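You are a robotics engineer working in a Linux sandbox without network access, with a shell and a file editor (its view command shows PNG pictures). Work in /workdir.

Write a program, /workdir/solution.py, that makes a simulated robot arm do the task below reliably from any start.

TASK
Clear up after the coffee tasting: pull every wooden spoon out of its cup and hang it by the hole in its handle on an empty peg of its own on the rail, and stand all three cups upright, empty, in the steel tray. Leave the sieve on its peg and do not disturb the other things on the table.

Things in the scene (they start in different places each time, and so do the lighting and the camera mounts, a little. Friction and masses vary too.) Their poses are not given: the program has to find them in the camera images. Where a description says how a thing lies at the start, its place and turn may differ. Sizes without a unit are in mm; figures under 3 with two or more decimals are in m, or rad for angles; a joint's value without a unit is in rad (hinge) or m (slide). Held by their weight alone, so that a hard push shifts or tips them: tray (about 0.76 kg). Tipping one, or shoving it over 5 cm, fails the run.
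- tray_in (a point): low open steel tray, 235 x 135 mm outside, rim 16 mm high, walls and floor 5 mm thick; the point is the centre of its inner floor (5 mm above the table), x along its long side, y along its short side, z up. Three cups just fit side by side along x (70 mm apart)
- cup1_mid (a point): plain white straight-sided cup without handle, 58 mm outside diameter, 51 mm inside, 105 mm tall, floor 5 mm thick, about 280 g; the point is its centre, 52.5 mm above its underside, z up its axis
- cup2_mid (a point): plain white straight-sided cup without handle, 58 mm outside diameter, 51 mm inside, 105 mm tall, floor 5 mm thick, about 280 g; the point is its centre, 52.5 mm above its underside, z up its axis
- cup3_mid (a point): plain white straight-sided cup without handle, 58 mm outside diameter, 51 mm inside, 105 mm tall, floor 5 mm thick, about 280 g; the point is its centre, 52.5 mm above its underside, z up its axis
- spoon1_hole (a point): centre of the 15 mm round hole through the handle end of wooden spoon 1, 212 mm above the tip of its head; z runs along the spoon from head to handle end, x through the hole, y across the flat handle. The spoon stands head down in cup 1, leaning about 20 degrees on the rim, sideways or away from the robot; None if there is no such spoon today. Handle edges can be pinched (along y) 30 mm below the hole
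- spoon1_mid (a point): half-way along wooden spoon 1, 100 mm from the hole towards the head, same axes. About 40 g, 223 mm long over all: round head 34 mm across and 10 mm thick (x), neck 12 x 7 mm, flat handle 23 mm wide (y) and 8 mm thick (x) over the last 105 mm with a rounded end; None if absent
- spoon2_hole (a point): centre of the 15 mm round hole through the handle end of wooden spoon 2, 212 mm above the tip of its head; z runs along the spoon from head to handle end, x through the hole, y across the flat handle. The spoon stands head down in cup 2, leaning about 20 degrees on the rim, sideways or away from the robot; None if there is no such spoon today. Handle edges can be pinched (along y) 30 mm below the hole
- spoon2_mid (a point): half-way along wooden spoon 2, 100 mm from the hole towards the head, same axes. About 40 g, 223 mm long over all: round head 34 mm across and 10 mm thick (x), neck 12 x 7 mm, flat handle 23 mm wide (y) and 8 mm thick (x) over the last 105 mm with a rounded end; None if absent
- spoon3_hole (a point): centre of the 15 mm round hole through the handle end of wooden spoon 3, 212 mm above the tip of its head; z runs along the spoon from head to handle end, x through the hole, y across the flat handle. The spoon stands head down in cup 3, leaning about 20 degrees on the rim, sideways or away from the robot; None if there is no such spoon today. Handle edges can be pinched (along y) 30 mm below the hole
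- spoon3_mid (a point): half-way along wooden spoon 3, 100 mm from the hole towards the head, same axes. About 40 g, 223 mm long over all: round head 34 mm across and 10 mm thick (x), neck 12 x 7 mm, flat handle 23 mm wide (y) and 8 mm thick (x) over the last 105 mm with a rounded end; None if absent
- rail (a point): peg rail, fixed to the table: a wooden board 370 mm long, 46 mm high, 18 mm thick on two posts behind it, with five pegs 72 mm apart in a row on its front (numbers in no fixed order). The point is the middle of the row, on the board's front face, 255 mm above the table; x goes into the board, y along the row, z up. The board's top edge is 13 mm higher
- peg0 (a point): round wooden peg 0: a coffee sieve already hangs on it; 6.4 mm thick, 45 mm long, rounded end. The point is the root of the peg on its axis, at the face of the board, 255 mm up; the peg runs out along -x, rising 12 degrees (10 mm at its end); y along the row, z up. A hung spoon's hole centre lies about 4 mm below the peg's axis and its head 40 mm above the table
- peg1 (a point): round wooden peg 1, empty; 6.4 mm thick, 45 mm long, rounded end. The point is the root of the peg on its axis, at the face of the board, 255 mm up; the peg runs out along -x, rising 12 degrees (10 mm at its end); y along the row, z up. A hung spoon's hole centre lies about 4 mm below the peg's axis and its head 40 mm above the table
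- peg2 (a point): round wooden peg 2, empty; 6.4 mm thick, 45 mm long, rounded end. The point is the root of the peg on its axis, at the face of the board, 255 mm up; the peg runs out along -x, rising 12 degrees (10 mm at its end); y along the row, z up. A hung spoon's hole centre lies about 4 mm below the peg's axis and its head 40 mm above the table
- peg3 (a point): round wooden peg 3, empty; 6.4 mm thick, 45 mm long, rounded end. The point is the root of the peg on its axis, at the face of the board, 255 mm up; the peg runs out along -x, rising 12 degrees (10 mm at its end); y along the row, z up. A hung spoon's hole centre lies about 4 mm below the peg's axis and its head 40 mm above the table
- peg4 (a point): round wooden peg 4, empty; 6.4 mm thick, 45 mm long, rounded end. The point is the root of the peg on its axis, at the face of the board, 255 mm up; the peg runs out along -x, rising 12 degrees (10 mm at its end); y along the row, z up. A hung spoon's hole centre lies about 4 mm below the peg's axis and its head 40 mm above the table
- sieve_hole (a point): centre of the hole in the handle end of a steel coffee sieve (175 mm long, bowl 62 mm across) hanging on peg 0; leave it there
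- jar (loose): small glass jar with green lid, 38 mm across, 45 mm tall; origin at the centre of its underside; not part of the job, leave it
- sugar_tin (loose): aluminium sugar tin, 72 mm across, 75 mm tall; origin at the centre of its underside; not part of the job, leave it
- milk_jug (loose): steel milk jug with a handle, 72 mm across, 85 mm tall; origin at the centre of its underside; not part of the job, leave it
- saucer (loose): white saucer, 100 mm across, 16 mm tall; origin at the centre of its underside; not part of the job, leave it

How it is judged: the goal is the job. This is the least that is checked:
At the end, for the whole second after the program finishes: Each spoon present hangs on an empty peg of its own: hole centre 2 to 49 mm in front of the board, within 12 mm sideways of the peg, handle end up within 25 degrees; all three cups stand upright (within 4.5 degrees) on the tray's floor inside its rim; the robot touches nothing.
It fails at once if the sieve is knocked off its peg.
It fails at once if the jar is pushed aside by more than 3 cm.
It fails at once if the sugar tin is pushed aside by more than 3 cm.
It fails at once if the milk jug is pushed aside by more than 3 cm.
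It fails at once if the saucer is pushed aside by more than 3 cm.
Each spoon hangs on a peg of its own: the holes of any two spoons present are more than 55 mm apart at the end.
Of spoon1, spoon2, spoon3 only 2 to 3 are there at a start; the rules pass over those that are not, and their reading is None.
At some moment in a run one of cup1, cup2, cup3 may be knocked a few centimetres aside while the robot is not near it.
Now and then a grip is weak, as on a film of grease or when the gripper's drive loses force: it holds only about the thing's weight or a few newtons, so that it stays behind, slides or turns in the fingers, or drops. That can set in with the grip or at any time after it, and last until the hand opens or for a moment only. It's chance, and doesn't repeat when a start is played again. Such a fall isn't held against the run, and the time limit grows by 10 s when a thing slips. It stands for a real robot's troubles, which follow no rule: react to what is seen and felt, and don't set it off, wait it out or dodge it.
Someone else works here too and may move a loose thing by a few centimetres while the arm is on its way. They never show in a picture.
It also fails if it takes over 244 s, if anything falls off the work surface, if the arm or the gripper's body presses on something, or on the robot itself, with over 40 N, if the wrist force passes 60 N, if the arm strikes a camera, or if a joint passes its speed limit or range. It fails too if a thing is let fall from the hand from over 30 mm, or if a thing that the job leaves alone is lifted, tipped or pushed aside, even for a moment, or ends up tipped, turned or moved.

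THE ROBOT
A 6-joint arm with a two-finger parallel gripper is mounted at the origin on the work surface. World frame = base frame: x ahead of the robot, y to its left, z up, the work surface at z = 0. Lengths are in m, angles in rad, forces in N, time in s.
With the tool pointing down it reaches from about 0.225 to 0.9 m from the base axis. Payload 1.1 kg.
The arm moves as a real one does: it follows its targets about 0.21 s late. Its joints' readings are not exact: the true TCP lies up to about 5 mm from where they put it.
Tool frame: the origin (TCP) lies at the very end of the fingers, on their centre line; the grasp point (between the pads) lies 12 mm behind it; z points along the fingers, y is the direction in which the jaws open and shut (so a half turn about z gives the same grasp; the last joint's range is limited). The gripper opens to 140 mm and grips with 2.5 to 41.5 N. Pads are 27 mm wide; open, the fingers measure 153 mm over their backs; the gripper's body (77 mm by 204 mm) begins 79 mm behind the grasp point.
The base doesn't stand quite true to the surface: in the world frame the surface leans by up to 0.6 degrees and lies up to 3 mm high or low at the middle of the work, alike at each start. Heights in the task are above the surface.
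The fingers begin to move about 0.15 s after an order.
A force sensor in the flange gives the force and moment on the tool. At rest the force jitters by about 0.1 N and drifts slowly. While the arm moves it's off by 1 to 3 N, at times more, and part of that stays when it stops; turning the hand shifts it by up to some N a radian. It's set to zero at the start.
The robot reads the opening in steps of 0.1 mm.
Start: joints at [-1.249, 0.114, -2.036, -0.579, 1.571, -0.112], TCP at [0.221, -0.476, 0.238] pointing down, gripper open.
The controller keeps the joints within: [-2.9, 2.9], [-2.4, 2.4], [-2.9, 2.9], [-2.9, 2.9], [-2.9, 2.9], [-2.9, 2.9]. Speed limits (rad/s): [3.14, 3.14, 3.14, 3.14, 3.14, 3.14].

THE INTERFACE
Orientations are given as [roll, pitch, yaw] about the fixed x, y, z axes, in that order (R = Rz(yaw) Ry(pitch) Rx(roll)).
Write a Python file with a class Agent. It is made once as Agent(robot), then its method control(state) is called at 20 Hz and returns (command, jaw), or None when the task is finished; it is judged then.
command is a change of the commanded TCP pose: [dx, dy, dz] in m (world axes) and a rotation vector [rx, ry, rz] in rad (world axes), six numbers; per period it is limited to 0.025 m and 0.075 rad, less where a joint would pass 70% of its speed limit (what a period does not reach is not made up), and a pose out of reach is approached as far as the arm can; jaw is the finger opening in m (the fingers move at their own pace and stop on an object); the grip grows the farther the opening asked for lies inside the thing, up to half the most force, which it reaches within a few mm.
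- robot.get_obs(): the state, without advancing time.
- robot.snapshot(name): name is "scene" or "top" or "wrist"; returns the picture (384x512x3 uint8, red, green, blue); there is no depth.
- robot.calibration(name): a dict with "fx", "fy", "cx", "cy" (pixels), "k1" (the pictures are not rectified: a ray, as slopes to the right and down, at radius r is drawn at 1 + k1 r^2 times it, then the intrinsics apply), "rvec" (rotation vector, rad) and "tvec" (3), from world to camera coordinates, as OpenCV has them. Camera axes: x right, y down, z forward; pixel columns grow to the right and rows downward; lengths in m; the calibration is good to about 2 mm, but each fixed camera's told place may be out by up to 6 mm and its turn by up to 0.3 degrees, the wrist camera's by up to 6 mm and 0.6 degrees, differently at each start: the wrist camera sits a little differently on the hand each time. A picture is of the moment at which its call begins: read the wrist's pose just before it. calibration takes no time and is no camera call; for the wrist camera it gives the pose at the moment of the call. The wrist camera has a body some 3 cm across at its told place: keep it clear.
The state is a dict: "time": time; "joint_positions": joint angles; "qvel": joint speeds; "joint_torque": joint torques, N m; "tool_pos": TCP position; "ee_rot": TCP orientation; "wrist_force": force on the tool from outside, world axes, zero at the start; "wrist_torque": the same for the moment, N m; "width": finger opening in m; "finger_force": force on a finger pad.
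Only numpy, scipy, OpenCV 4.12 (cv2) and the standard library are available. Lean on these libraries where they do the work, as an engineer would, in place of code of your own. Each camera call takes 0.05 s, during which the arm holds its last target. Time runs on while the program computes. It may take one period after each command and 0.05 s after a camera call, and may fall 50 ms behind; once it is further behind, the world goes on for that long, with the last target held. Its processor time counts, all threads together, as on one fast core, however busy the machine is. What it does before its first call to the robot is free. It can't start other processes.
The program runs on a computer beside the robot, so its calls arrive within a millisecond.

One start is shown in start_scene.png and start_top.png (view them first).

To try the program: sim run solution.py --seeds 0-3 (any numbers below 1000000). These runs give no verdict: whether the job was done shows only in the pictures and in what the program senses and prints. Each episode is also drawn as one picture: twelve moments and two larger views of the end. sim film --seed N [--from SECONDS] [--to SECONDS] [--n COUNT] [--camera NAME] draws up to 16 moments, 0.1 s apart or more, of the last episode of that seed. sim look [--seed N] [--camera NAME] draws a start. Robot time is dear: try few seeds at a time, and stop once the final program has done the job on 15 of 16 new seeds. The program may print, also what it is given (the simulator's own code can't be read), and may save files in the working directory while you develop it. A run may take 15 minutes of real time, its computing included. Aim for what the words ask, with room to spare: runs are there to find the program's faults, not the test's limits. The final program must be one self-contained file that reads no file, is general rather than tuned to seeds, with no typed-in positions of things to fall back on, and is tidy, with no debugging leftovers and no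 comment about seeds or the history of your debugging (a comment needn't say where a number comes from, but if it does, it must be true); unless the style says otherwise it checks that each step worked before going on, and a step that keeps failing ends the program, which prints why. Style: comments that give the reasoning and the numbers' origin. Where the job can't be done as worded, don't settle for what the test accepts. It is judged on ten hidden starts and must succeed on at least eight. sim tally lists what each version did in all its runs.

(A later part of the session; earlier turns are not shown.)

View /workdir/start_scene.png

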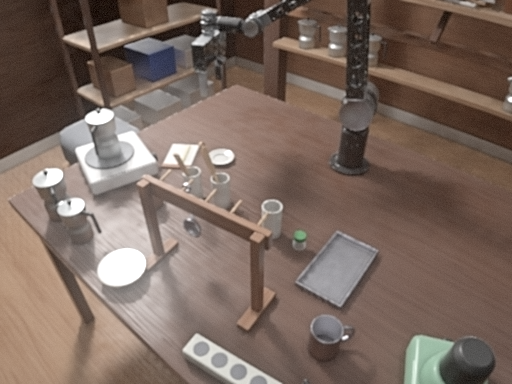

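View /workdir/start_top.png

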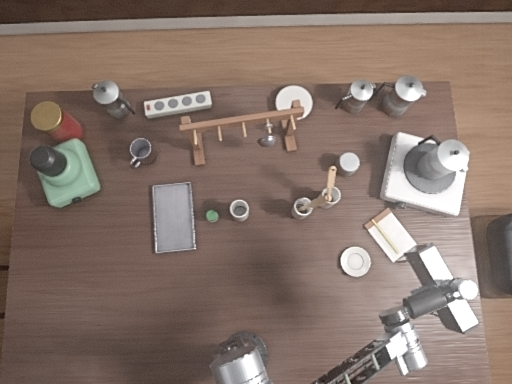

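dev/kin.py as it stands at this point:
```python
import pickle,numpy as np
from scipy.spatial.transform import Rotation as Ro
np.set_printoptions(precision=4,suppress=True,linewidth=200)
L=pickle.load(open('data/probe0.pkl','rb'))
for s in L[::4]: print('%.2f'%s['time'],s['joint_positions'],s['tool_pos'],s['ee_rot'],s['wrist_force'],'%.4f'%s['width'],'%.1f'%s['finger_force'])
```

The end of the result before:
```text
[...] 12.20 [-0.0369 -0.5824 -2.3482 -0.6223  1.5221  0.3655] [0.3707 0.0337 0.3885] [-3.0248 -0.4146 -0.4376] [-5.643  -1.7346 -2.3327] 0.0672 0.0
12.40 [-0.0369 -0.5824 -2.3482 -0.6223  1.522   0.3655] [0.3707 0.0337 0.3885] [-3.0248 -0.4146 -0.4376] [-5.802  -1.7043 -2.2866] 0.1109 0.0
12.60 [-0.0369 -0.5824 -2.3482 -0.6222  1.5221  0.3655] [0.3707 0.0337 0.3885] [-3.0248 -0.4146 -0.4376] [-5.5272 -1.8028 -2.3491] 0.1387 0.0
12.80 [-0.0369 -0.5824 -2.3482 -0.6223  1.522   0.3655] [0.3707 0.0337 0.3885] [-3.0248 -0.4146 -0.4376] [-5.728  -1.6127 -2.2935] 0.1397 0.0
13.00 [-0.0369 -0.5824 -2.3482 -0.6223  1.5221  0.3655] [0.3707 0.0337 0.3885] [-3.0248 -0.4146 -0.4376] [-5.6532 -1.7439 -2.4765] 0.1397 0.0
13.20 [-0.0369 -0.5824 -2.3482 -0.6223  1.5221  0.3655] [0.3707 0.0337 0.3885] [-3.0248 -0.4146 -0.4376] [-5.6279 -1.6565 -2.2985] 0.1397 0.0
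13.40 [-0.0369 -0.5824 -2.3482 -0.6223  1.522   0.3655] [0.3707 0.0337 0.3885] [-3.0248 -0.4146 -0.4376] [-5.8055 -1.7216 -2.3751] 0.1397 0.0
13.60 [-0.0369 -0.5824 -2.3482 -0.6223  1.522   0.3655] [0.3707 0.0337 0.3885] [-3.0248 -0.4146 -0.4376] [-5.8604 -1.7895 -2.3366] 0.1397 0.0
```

```bash
cd /workdir; cat > dev/kin.py <<'E'
import pickle,numpy as np
from scipy.spatial.transform import Rotation as Ro
from scipy.optimize import least_squares
np.set_printoptions(precision=4,suppress=True,linewidth=200)
L=pickle.load(open('data/probe0.pkl','rb'))
Q=np.array([s['joint_positions'] for s in L]);P=np.array([s['tool_pos'] for s in L]);R=Ro.from_euler('xyz',[s['ee_rot'] for s in L]).as_matrix()
import itertools
ax=[np.array(a,float) for a in ([1,0,0],[0,1,0],[0,0,1],[-1,0,0],[0,-1,0],[0,0,-1])]
best=[]
for a2,a3,a4 in itertools.product((1,4),repeat=3):
  for a5,a6 in itertools.product(range(6),repeat=2):
    A=[ax[2],ax[a2],ax[a3],ax[a4],ax[a5],ax[a6]]
    r=Ro.identity(len(Q))
    for i in range(6): r=r*Ro.from_rotvec(Q[:,i:i+1]*A[i])
    d=r.inv()*Ro.from_matrix(R); m=d.mean(); best.append(((d*m.inv()).magnitude().max(),a2,a3,a4,a5,a6,m.as_matrix()))
best.sort(key=lambda b:b[0])
for b in best[:3]: print(b)
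_,a2,a3,a4,a5,a6,M=best[0];A=[ax[2],ax[a2],ax[a3],ax[a4],ax[a5],ax[a6]]
r=Ro.identity(len(Q));cols=[r.as_matrix()]
for i in range(6): r=r*Ro.from_rotvec(Q[:,i:i+1]*A[i]); cols.append(r.as_matrix())
X=np.concatenate(cols,2).reshape(-1,21); x=np.linalg.lstsq(X,P.ravel(),rcond=1e-7)[0]; print(x.reshape(7,3),abs(X@x-P.ravel()).max())
E
python3 dev/kin.py
```

```text
(np.float64(1.23878205495872e-15), 1, 4, 1, 2, 4, array([[-0., -1., -0.],
       [ 0.,  0., -1.],
       [ 1., -0.,  0.]]))
(np.float64(0.48532126308562246), 1, 1, 4, 5, 4, array([[-0.0237,  0.9996,  0.0179],
       [-0.2599,  0.0111, -0.9656],
       [-0.9653, -0.0276,  0.2595]]))
(np.float64(0.4866304405712494), 1, 1, 4, 3, 3, array([[-0.2527,  0.0831, -0.964 ],
       [ 0.965 , -0.0513, -0.2573],
       [-0.0709, -0.9952, -0.0672]]))
[[ 0.      0.      0.1228]
 [-0.      0.0147  0.1227]
 [-0.      0.0147  0.4367]
 [-0.      0.0147  0.3802]
 [-0.      0.0147  0.0769]
 [-0.     -0.1165  0.0769]
 [-0.     -0.1165 -0.    ]] 8.881784197001252e-16
```

```bash
cd /workdir; cat > dev/base.py <<'E'
import numpy as np, cv2, pickle, time, os
from scipy.spatial.transform import Rotation as Ro
DOWN=np.diag([1.,-1,-1])
def pose(yaw,tilt=(0,0)): return Ro.from_rotvec([tilt[0],tilt[1],0]).as_matrix()@Ro.from_rotvec([0,0,yaw]).as_matrix()@DOWN
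class Base:
    def __init__(s, robot):
        s.r=robot; s.g=s.run(); s.shots=[]; s.jaw=.14; s.log=[]
    def control(s, st):
        s.st=st; s.log.append(st)
        return next(s.g,None)
    def run(s):
        s.p=np.array(s.st['tool_pos']); s.R=Ro.from_euler('xyz',s.st['ee_rot']).as_matrix()
        tag='%d'%(s.r.calibration('top')['fx']*1000%100000)
        yield from s.main()
        f='/workdir/data/%s_%s.pkl'%(s.NAME,tag); pickle.dump((s.shots,s.log),open(f,'wb')); print(f)
    def snap(s,n='wrist'):
        o=s.r.get_obs(); c=s.r.calibration(n); im=s.r.snapshot(n); s.shots.append((n,o,c,im))
    def wait(s,n):
        for i in range(n): yield [0]*6,s.jaw
    def move(s,p,R,v=.3,w=1.0):
        p=np.array(p); rv=Ro.from_matrix(R@s.R.T).as_rotvec(); d=p-s.p
        n=max(4,int(1.5*20*max(np.linalg.norm(d)/v,np.linalg.norm(rv)/w)))
        u=np.linspace(0,1,n+1); u=np.diff(u*u*(3-2*u))
        for k in u: yield list(d*k)+list(rv*k),s.jaw
        s.p=p; s.R=R
E
cat > dev/probe1.py <<'E'
import sys; sys.path.insert(0,'/workdir/dev')
from base import *
class Agent(Base):
    NAME='survey'
    def main(s):
        s.snap('top'); s.snap('scene'); s.snap()
        yield from s.move([.25,-.42,.36],pose(-.8))
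        for p,yaw in (([.42,-.25,.36],0),([.45,-.03,.36],0),([.42,.2,.36],0),([.58,.1,.34],0),([.58,-.1,.34],0)):
            yield from s.move(p,pose(yaw,(0,-.26 if p[0]<.5 else 0)),v=.4)
            yield from s.wait(8); s.snap()
E
sim run dev/probe1.py --seeds 0-5
```

```text
seed 0: ran (8.7 s)
  peaks (forces smoothed over 0.04 s; joint_speed as a share of its limit): {'wrist_N': 1.36, 'joint_speed': 0.31}
  printed:
    /workdir/data/survey_78648.pkl
seed 1: ran (8.7 s)
  peaks (forces smoothed over 0.04 s; joint_speed as a share of its limit): {'wrist_N': 1.36, 'joint_speed': 0.31}
  printed:
    /workdir/data/survey_78648.pkl
seed 2: ran (8.7 s)
  peaks (forces smoothed over 0.04 s; joint_speed as a share of its limit): {'wrist_N': 1.36, 'joint_speed': 0.31}
  printed:
    /workdir/data/survey_78648.pkl
seed 3: ran (8.7 s)
  peaks (forces smoothed over 0.04 s; joint_speed as a share of its limit): {'wrist_N': 1.36, 'joint_speed': 0.31}
  printed:
    /workdir/data/survey_78648.pkl
seed 4: ran (8.7 s)
  peaks (forces smoothed over 0.04 s; joint_speed as a share of its limit): {'wrist_N': 1.36, 'joint_speed': 0.31}
  printed:
    /workdir/data/survey_78648.pkl
seed 5: ran (8.7 s)
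  peaks (forces smoothed over 0.04 s; joint_speed as a share of its limit): {'wrist_N': 1.36, 'joint_speed': 0.31}
  printed:
    /workdir/data/survey_78648.pkl
seed 0 drawn, picture: /workdir/pics/film_7_0.png
seed 1 drawn, picture: /workdir/pics/film_7_1.png
seed 2 drawn, picture: /workdir/pics/film_7_2.png
seed 3 drawn, picture: /workdir/pics/film_7_3.png
seed 4 drawn, picture: /workdir/pics/film_7_4.png
seed 5 drawn, picture: /workdir/pics/film_7_5.png
6 run
```

```bash
cd /workdir; rm data/survey*; sed -i "s/tag=.*/tag='%05d'%(abs(s.r.calibration('top')['tvec'][1])*1e8%100000)/" dev/base.py; sim run dev/probe1.py --seeds 0-5 | grep -E "^seed.*ran|pkl" | paste - - | while read a b c d e f; do mv $f data/survey_${b%:}.pkl; done; ls data
cat > dev/show.py <<'E'
import sys,pickle,cv2,numpy as np
f=sys.argv[1]; cols=int(sys.argv[2]); sc=float(sys.argv[3]); S=pickle.load(open(f,'rb'))[0]
idx=eval(sys.argv[4]) if len(sys.argv)>4 else range(len(S))
ims=[]
for i in idx:
    im=cv2.resize(S[i][3][...,::-1],None,fx=sc,fy=sc,interpolation=cv2.INTER_CUBIC); cv2.putText(im,'%d t=%.1f'%(i,S[i][1]['time']),(4,14),0,.5,(0,255,255)); ims.append(im)
while len(ims)%cols: ims.append(np.zeros_like(ims[0]))
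cv2.imwrite('/workdir/dev/m.png',np.vstack([np.hstack(ims[i:i+cols]) for i in range(0,len(ims),cols)]))
E
python3 dev/show.py data/survey_3.pkl 3 1.3 "range(2,8)"
python3 - <<'E'
import pickle,numpy as np
from scipy.spatial.transform import Rotation as Ro
np.set_printoptions(precision=4,suppress=True,linewidth=200)
for k in range(6):
    S=pickle.load(open(f'/workdir/data/survey_{k}.pkl','rb'))[0]
    for n,o,c,im in S[:5]:
        Rc=Ro.from_rotvec(c['rvec']).as_matrix(); C=-Rc.T@c['tvec']; R=Ro.from_euler('xyz',o['ee_rot']).as_matrix()
        if n=='wrist': print(k,n,R.T@(C-o['tool_pos']),Ro.from_matrix(R.T@Rc.T).as_euler('xyz',degrees=True),c['fx'],c['cx'],c['k1'])
        else: print(k,n,C)
E
```

View /workdir/dev/m.png

```text
probe0.pkl
survey_0.pkl
survey_1.pkl
survey_2.pkl
survey_3.pkl
survey_4.pkl
survey_5.pkl
0 top [ 0.265  -0.0413  1.2954]
0 scene [1.1354 0.4841 0.8572]
0 wrist [ 0.0762  0.0015 -0.1726] [-15.2355  -0.0596  89.9811] 298.44762254989934 255.36098969906087 -0.047916144306080925
0 wrist [ 0.0762  0.0015 -0.1726] [-15.2353  -0.0604  89.9808] 298.44762254989934 255.36098969906087 -0.047916144306080925
0 wrist [ 0.0762  0.0015 -0.1726] [-15.2356  -0.0599  89.9814] 298.44762254989934 255.36098969906087 -0.047916144306080925
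1 top [ 0.2644 -0.0206  1.2774]
1 scene [1.1195 0.5048 0.8577]
1 wrist [ 0.0762  0.0015 -0.1726] [-15.2341  -0.0596  89.9822] 298.44762254989934 255.36098969906087 -0.047916144306080925
1 wrist [ 0.0762  0.0015 -0.1726] [-15.2354  -0.0606  89.9809] 298.44762254989934 255.36098969906087 -0.047916144306080925
1 wrist [ 0.0762  0.0015 -0.1726] [-15.2336  -0.0598  89.9811] 298.44762254989934 255.36098969906087 -0.047916144306080925
2 top [ 0.2622 -0.0492  1.2786]
2 scene [1.1079 0.5103 0.8519]
2 wrist [ 0.0762  0.0015 -0.1726] [-15.2349  -0.0599  89.9809] 298.44762254989934 255.36098969906087 -0.047916144306080925
2 wrist [ 0.0762  0.0015 -0.1726] [-15.2363  -0.0605  89.9811] 298.44762254989934 255.36098969906087 -0.047916144306080925
2 wrist [ 0.0762  0.0015 -0.1726] [-15.234   -0.0597  89.9805] 298.44762254989934 255.36098969906087 -0.047916144306080925
3 top [ 0.2912 -0.0528  1.3114]
3 scene [1.1249 0.5101 0.8525]
3 wrist [ 0.0762  0.0015 -0.1726] [-15.2351  -0.06    89.9804] 298.44762254989934 255.36098969906087 -0.047916144306080925
3 wrist [ 0.0762  0.0015 -0.1726] [-15.2349  -0.0604  89.9812] 298.44762254989934 255.36098969906087 -0.047916144306080925
3 wrist [ 0.0762  0.0015 -0.1726] [-15.2347  -0.0603  89.9809] 298.44762254989934 255.36098969906087 -0.047916144306080925
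4 top [ 0.2811 -0.0498  1.3011]
4 scene [1.1484 0.5008 0.8467]
4 wrist [ 0.0762  0.0015 -0.1726] [-15.2353  -0.0605  89.9811] 298.44762254989934 255.36098969906087 -0.047916144306080925
4 wrist [ 0.0762  0.0015 -0.1726] [-15.2342  -0.0599  89.9812] 298.44762254989934 255.36098969906087 -0.047916144306080925
4 wrist [ 0.0762  0.0015 -0.1726] [-15.2344  -0.0602  89.9807] 298.44762254989934 255.36098969906087 -0.047916144306080925
5 top [ 0.2683 -0.0416  1.3088]
5 scene [1.1475 0.5053 0.8538]
5 wrist [ 0.0762  0.0015 -0.1726] [-15.2345  -0.0607  89.9812] 298.44762254989934 255.36098969906087 -0.047916144306080925
5 wrist [ 0.0762  0.0015 -0.1726] [-15.2346  -0.0598  89.9818] 298.44762254989934 255.36098969906087 -0.047916144306080925
5 wrist [ 0.0762  0.0015 -0.1726] [-15.2348  -0.0596  89.9814] 298.44762254989934 255.36098969906087 -0.047916144306080925
```

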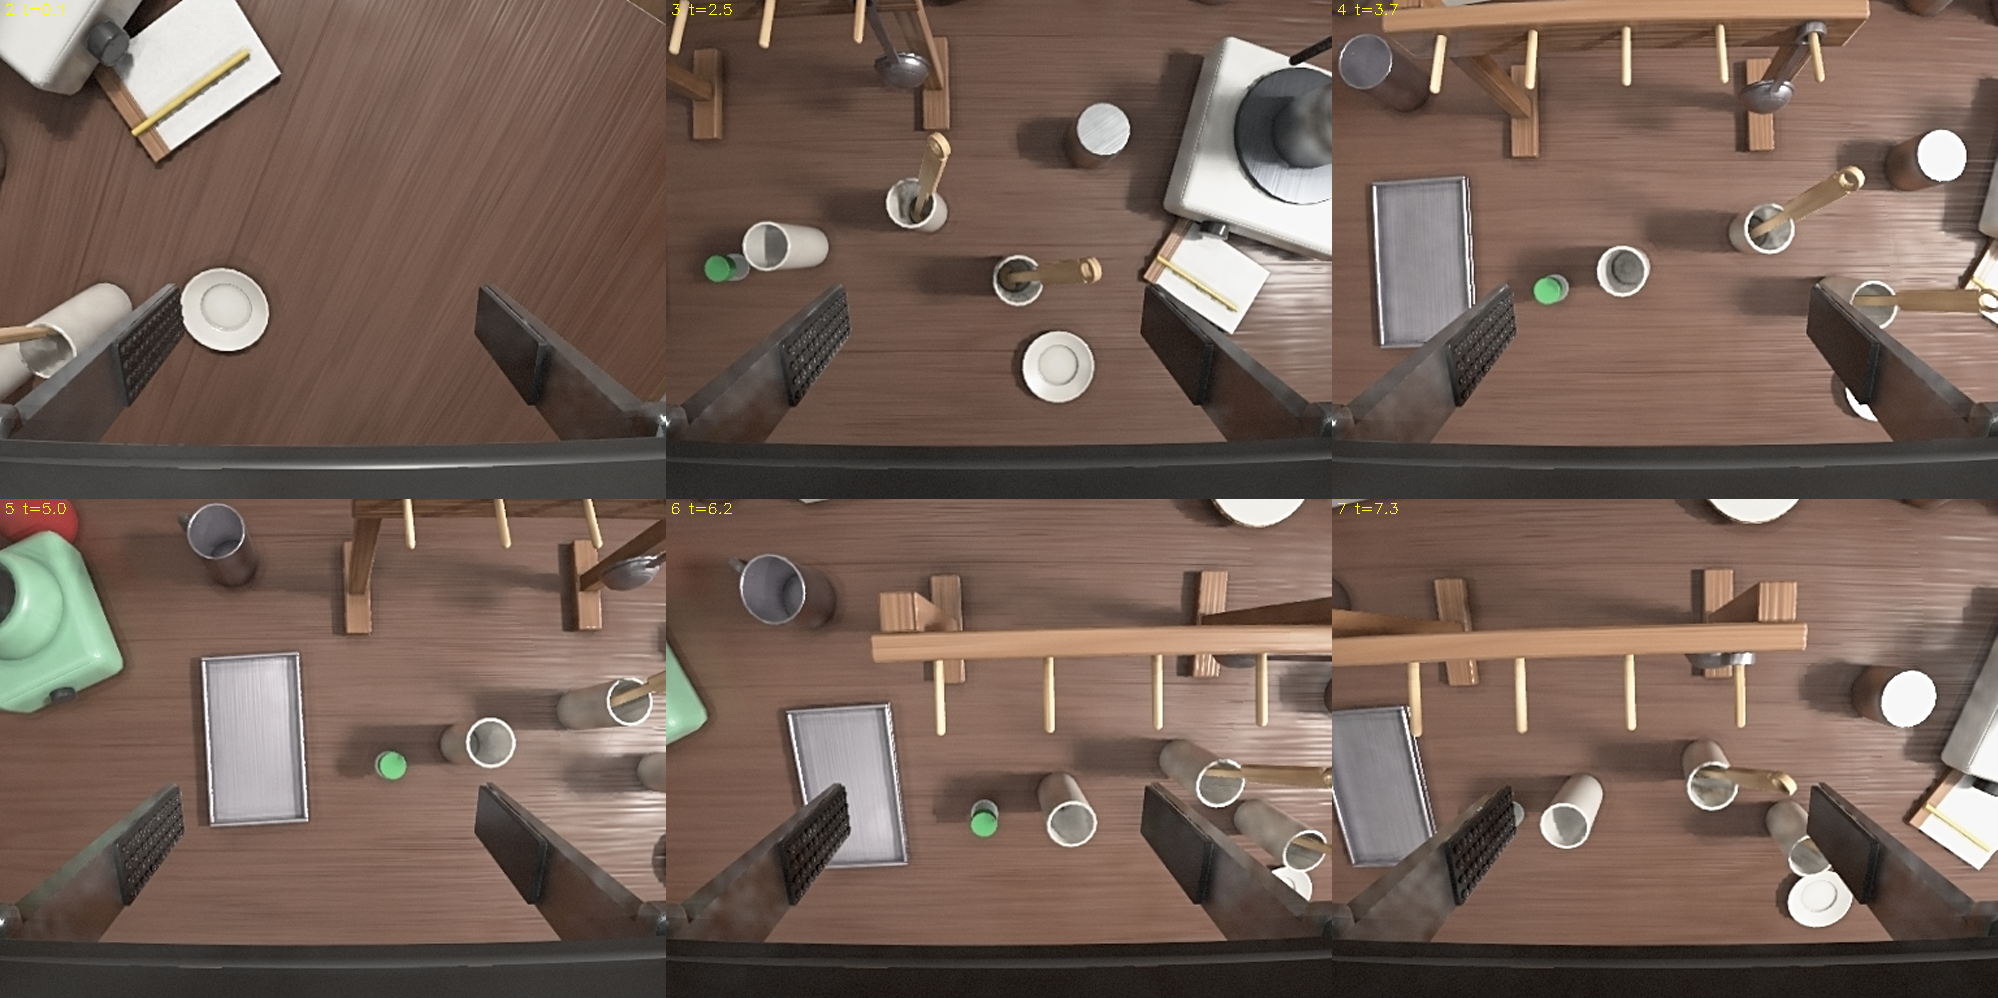

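```bash
cd /workdir; python3 - <<'E'
import pickle,numpy as np,cv2
rows=[];f=[]
for k in (0,1,2,4,5):
    S=pickle.load(open(f'/workdir/data/survey_{k}.pkl','rb'))[0]
    rows.append(np.hstack([S[i][3] for i in (3,4,5,7)]))
cv2.imwrite('dev/m.png',np.vstack(rows)[...,::-1])
for k in range(6):
    S=pickle.load(open(f'/workdir/data/survey_{k}.pkl','rb'))[0]
    m=np.median([s[3] for s in S[2:]],0).astype(np.uint8)
    f.append(cv2.resize((255*(m[200:370]/255)**.6).astype(np.uint8),None,fx=2,fy=2,interpolation=cv2.INTER_CUBIC))
cv2.imwrite('dev/m2.png',np.vstack([np.hstack(f[i:i+2]) for i in (0,2,4)])[...,::-1])
E
```

View /workdir/dev/m.png

View /workdir/dev/m2.png

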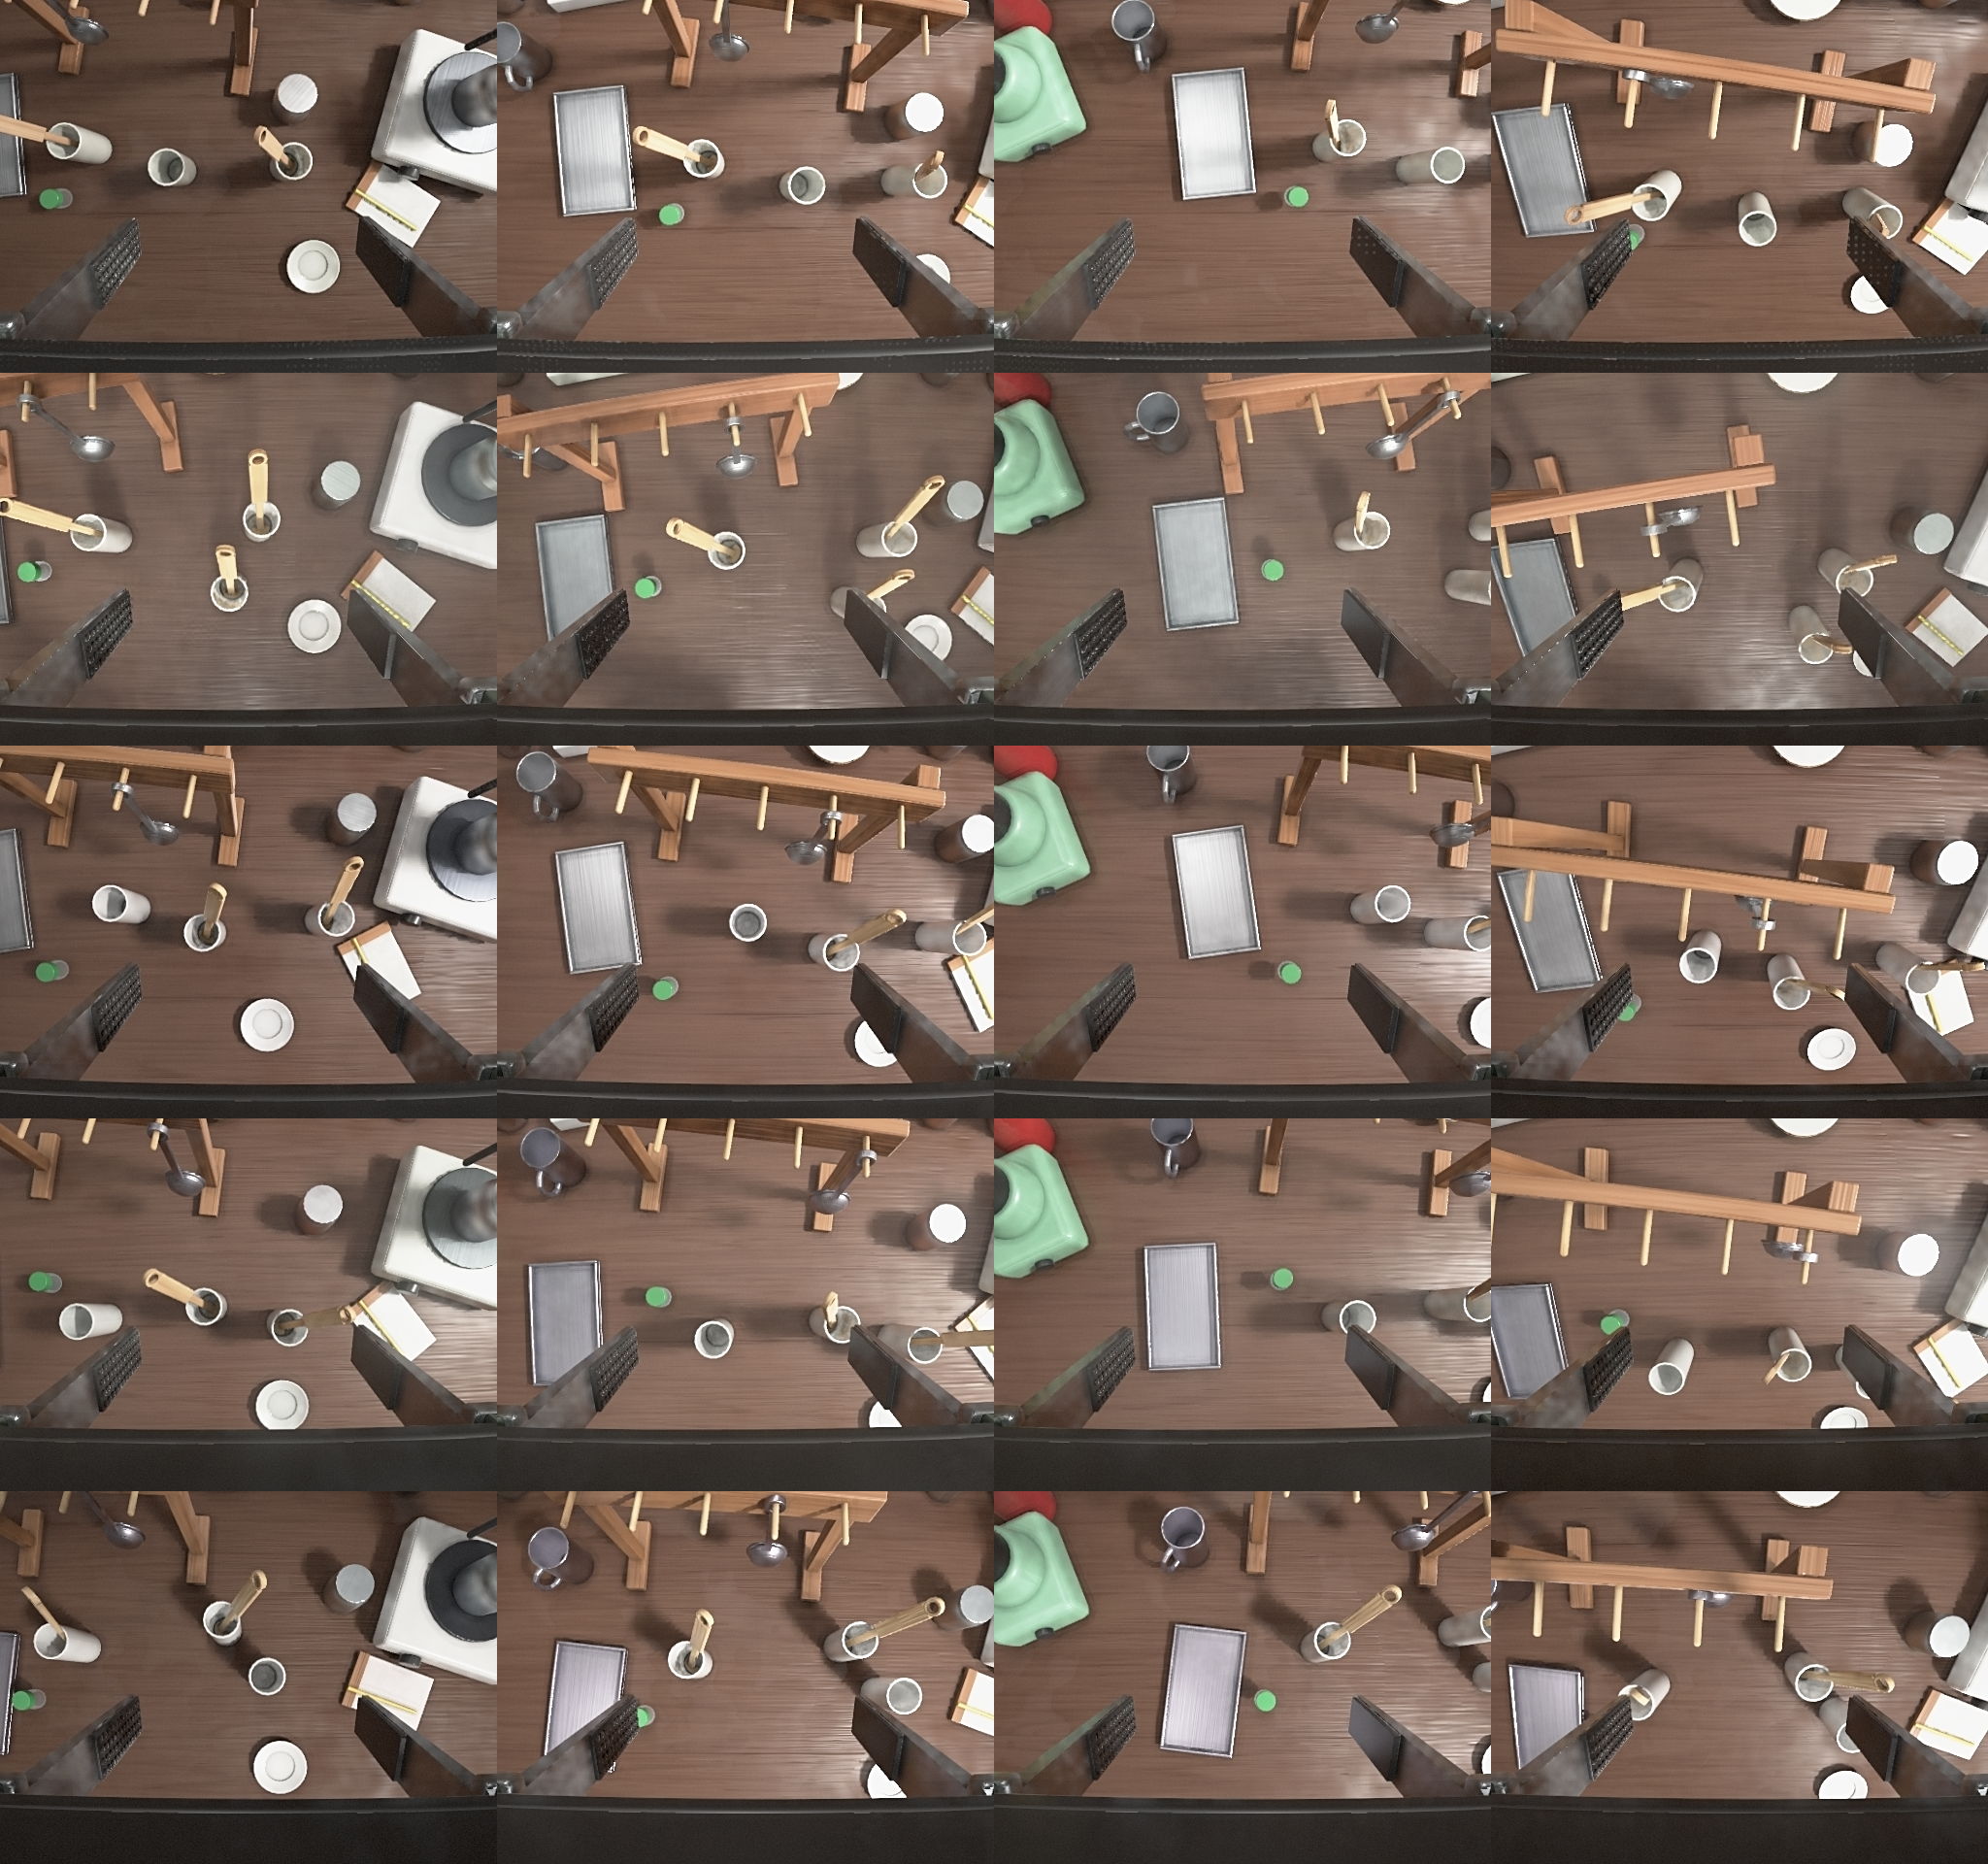

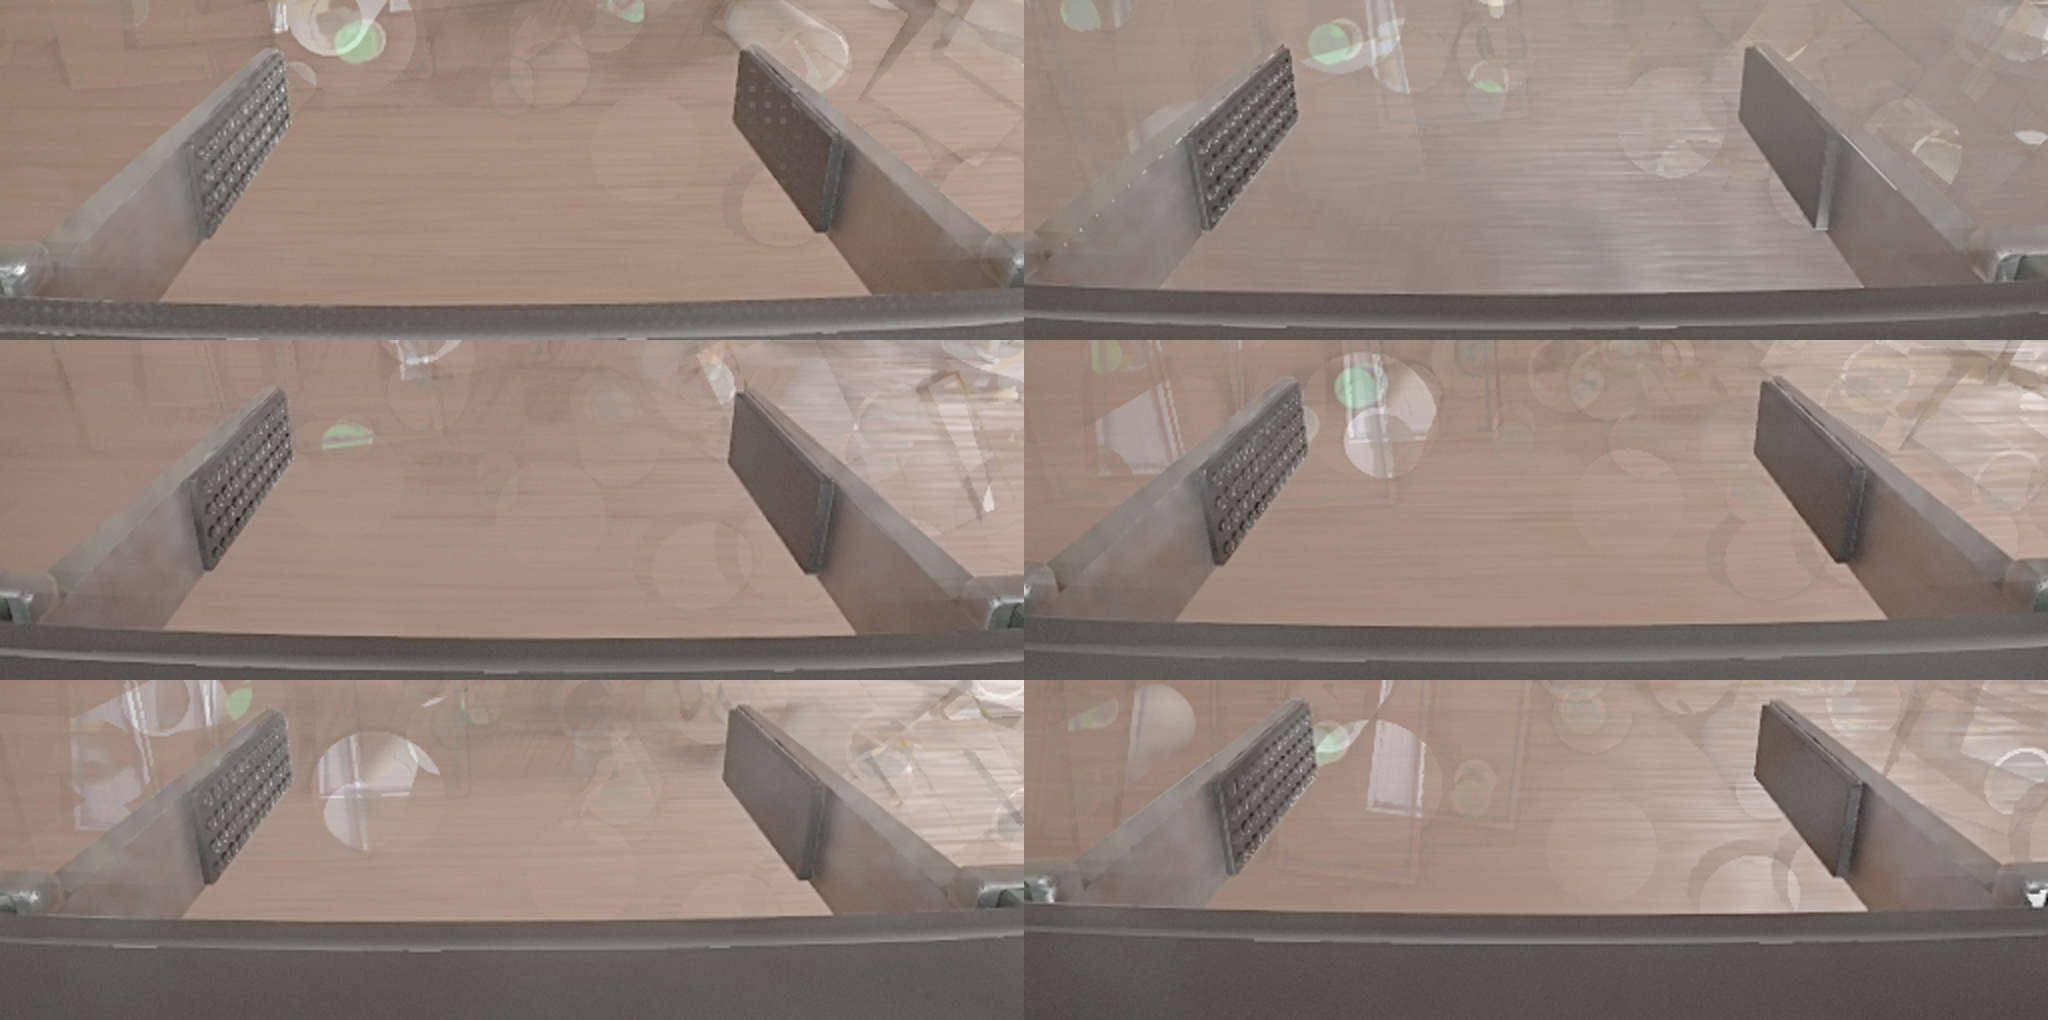

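```bash
cd /workdir; python3 - <<'E'
import pickle,numpy as np,cv2
rows=[]
for k,i in ((0,7),(1,4),(3,7),(4,3),(5,4)):
    S=pickle.load(open(f'/workdir/data/survey_{k}.pkl','rb'))[0]
    im=S[i][3]; lab=cv2.cvtColor(im.astype(np.float32)/255,cv2.COLOR_RGB2Lab)
    L,a,b=cv2.split(lab)
    g=lambda x,lo,hi: cv2.applyColorMap(np.clip((x-lo)/(hi-lo)*255,0,255).astype(np.uint8),cv2.COLORMAP_TURBO)
    rows.append(np.hstack([im[...,::-1],g(a,-5,25),g(b,-5,35),g(b-1.3*a,-10,25)]))
cv2.imwrite('dev/m.png',np.vstack(rows))
E
```

View /workdir/dev/m.png

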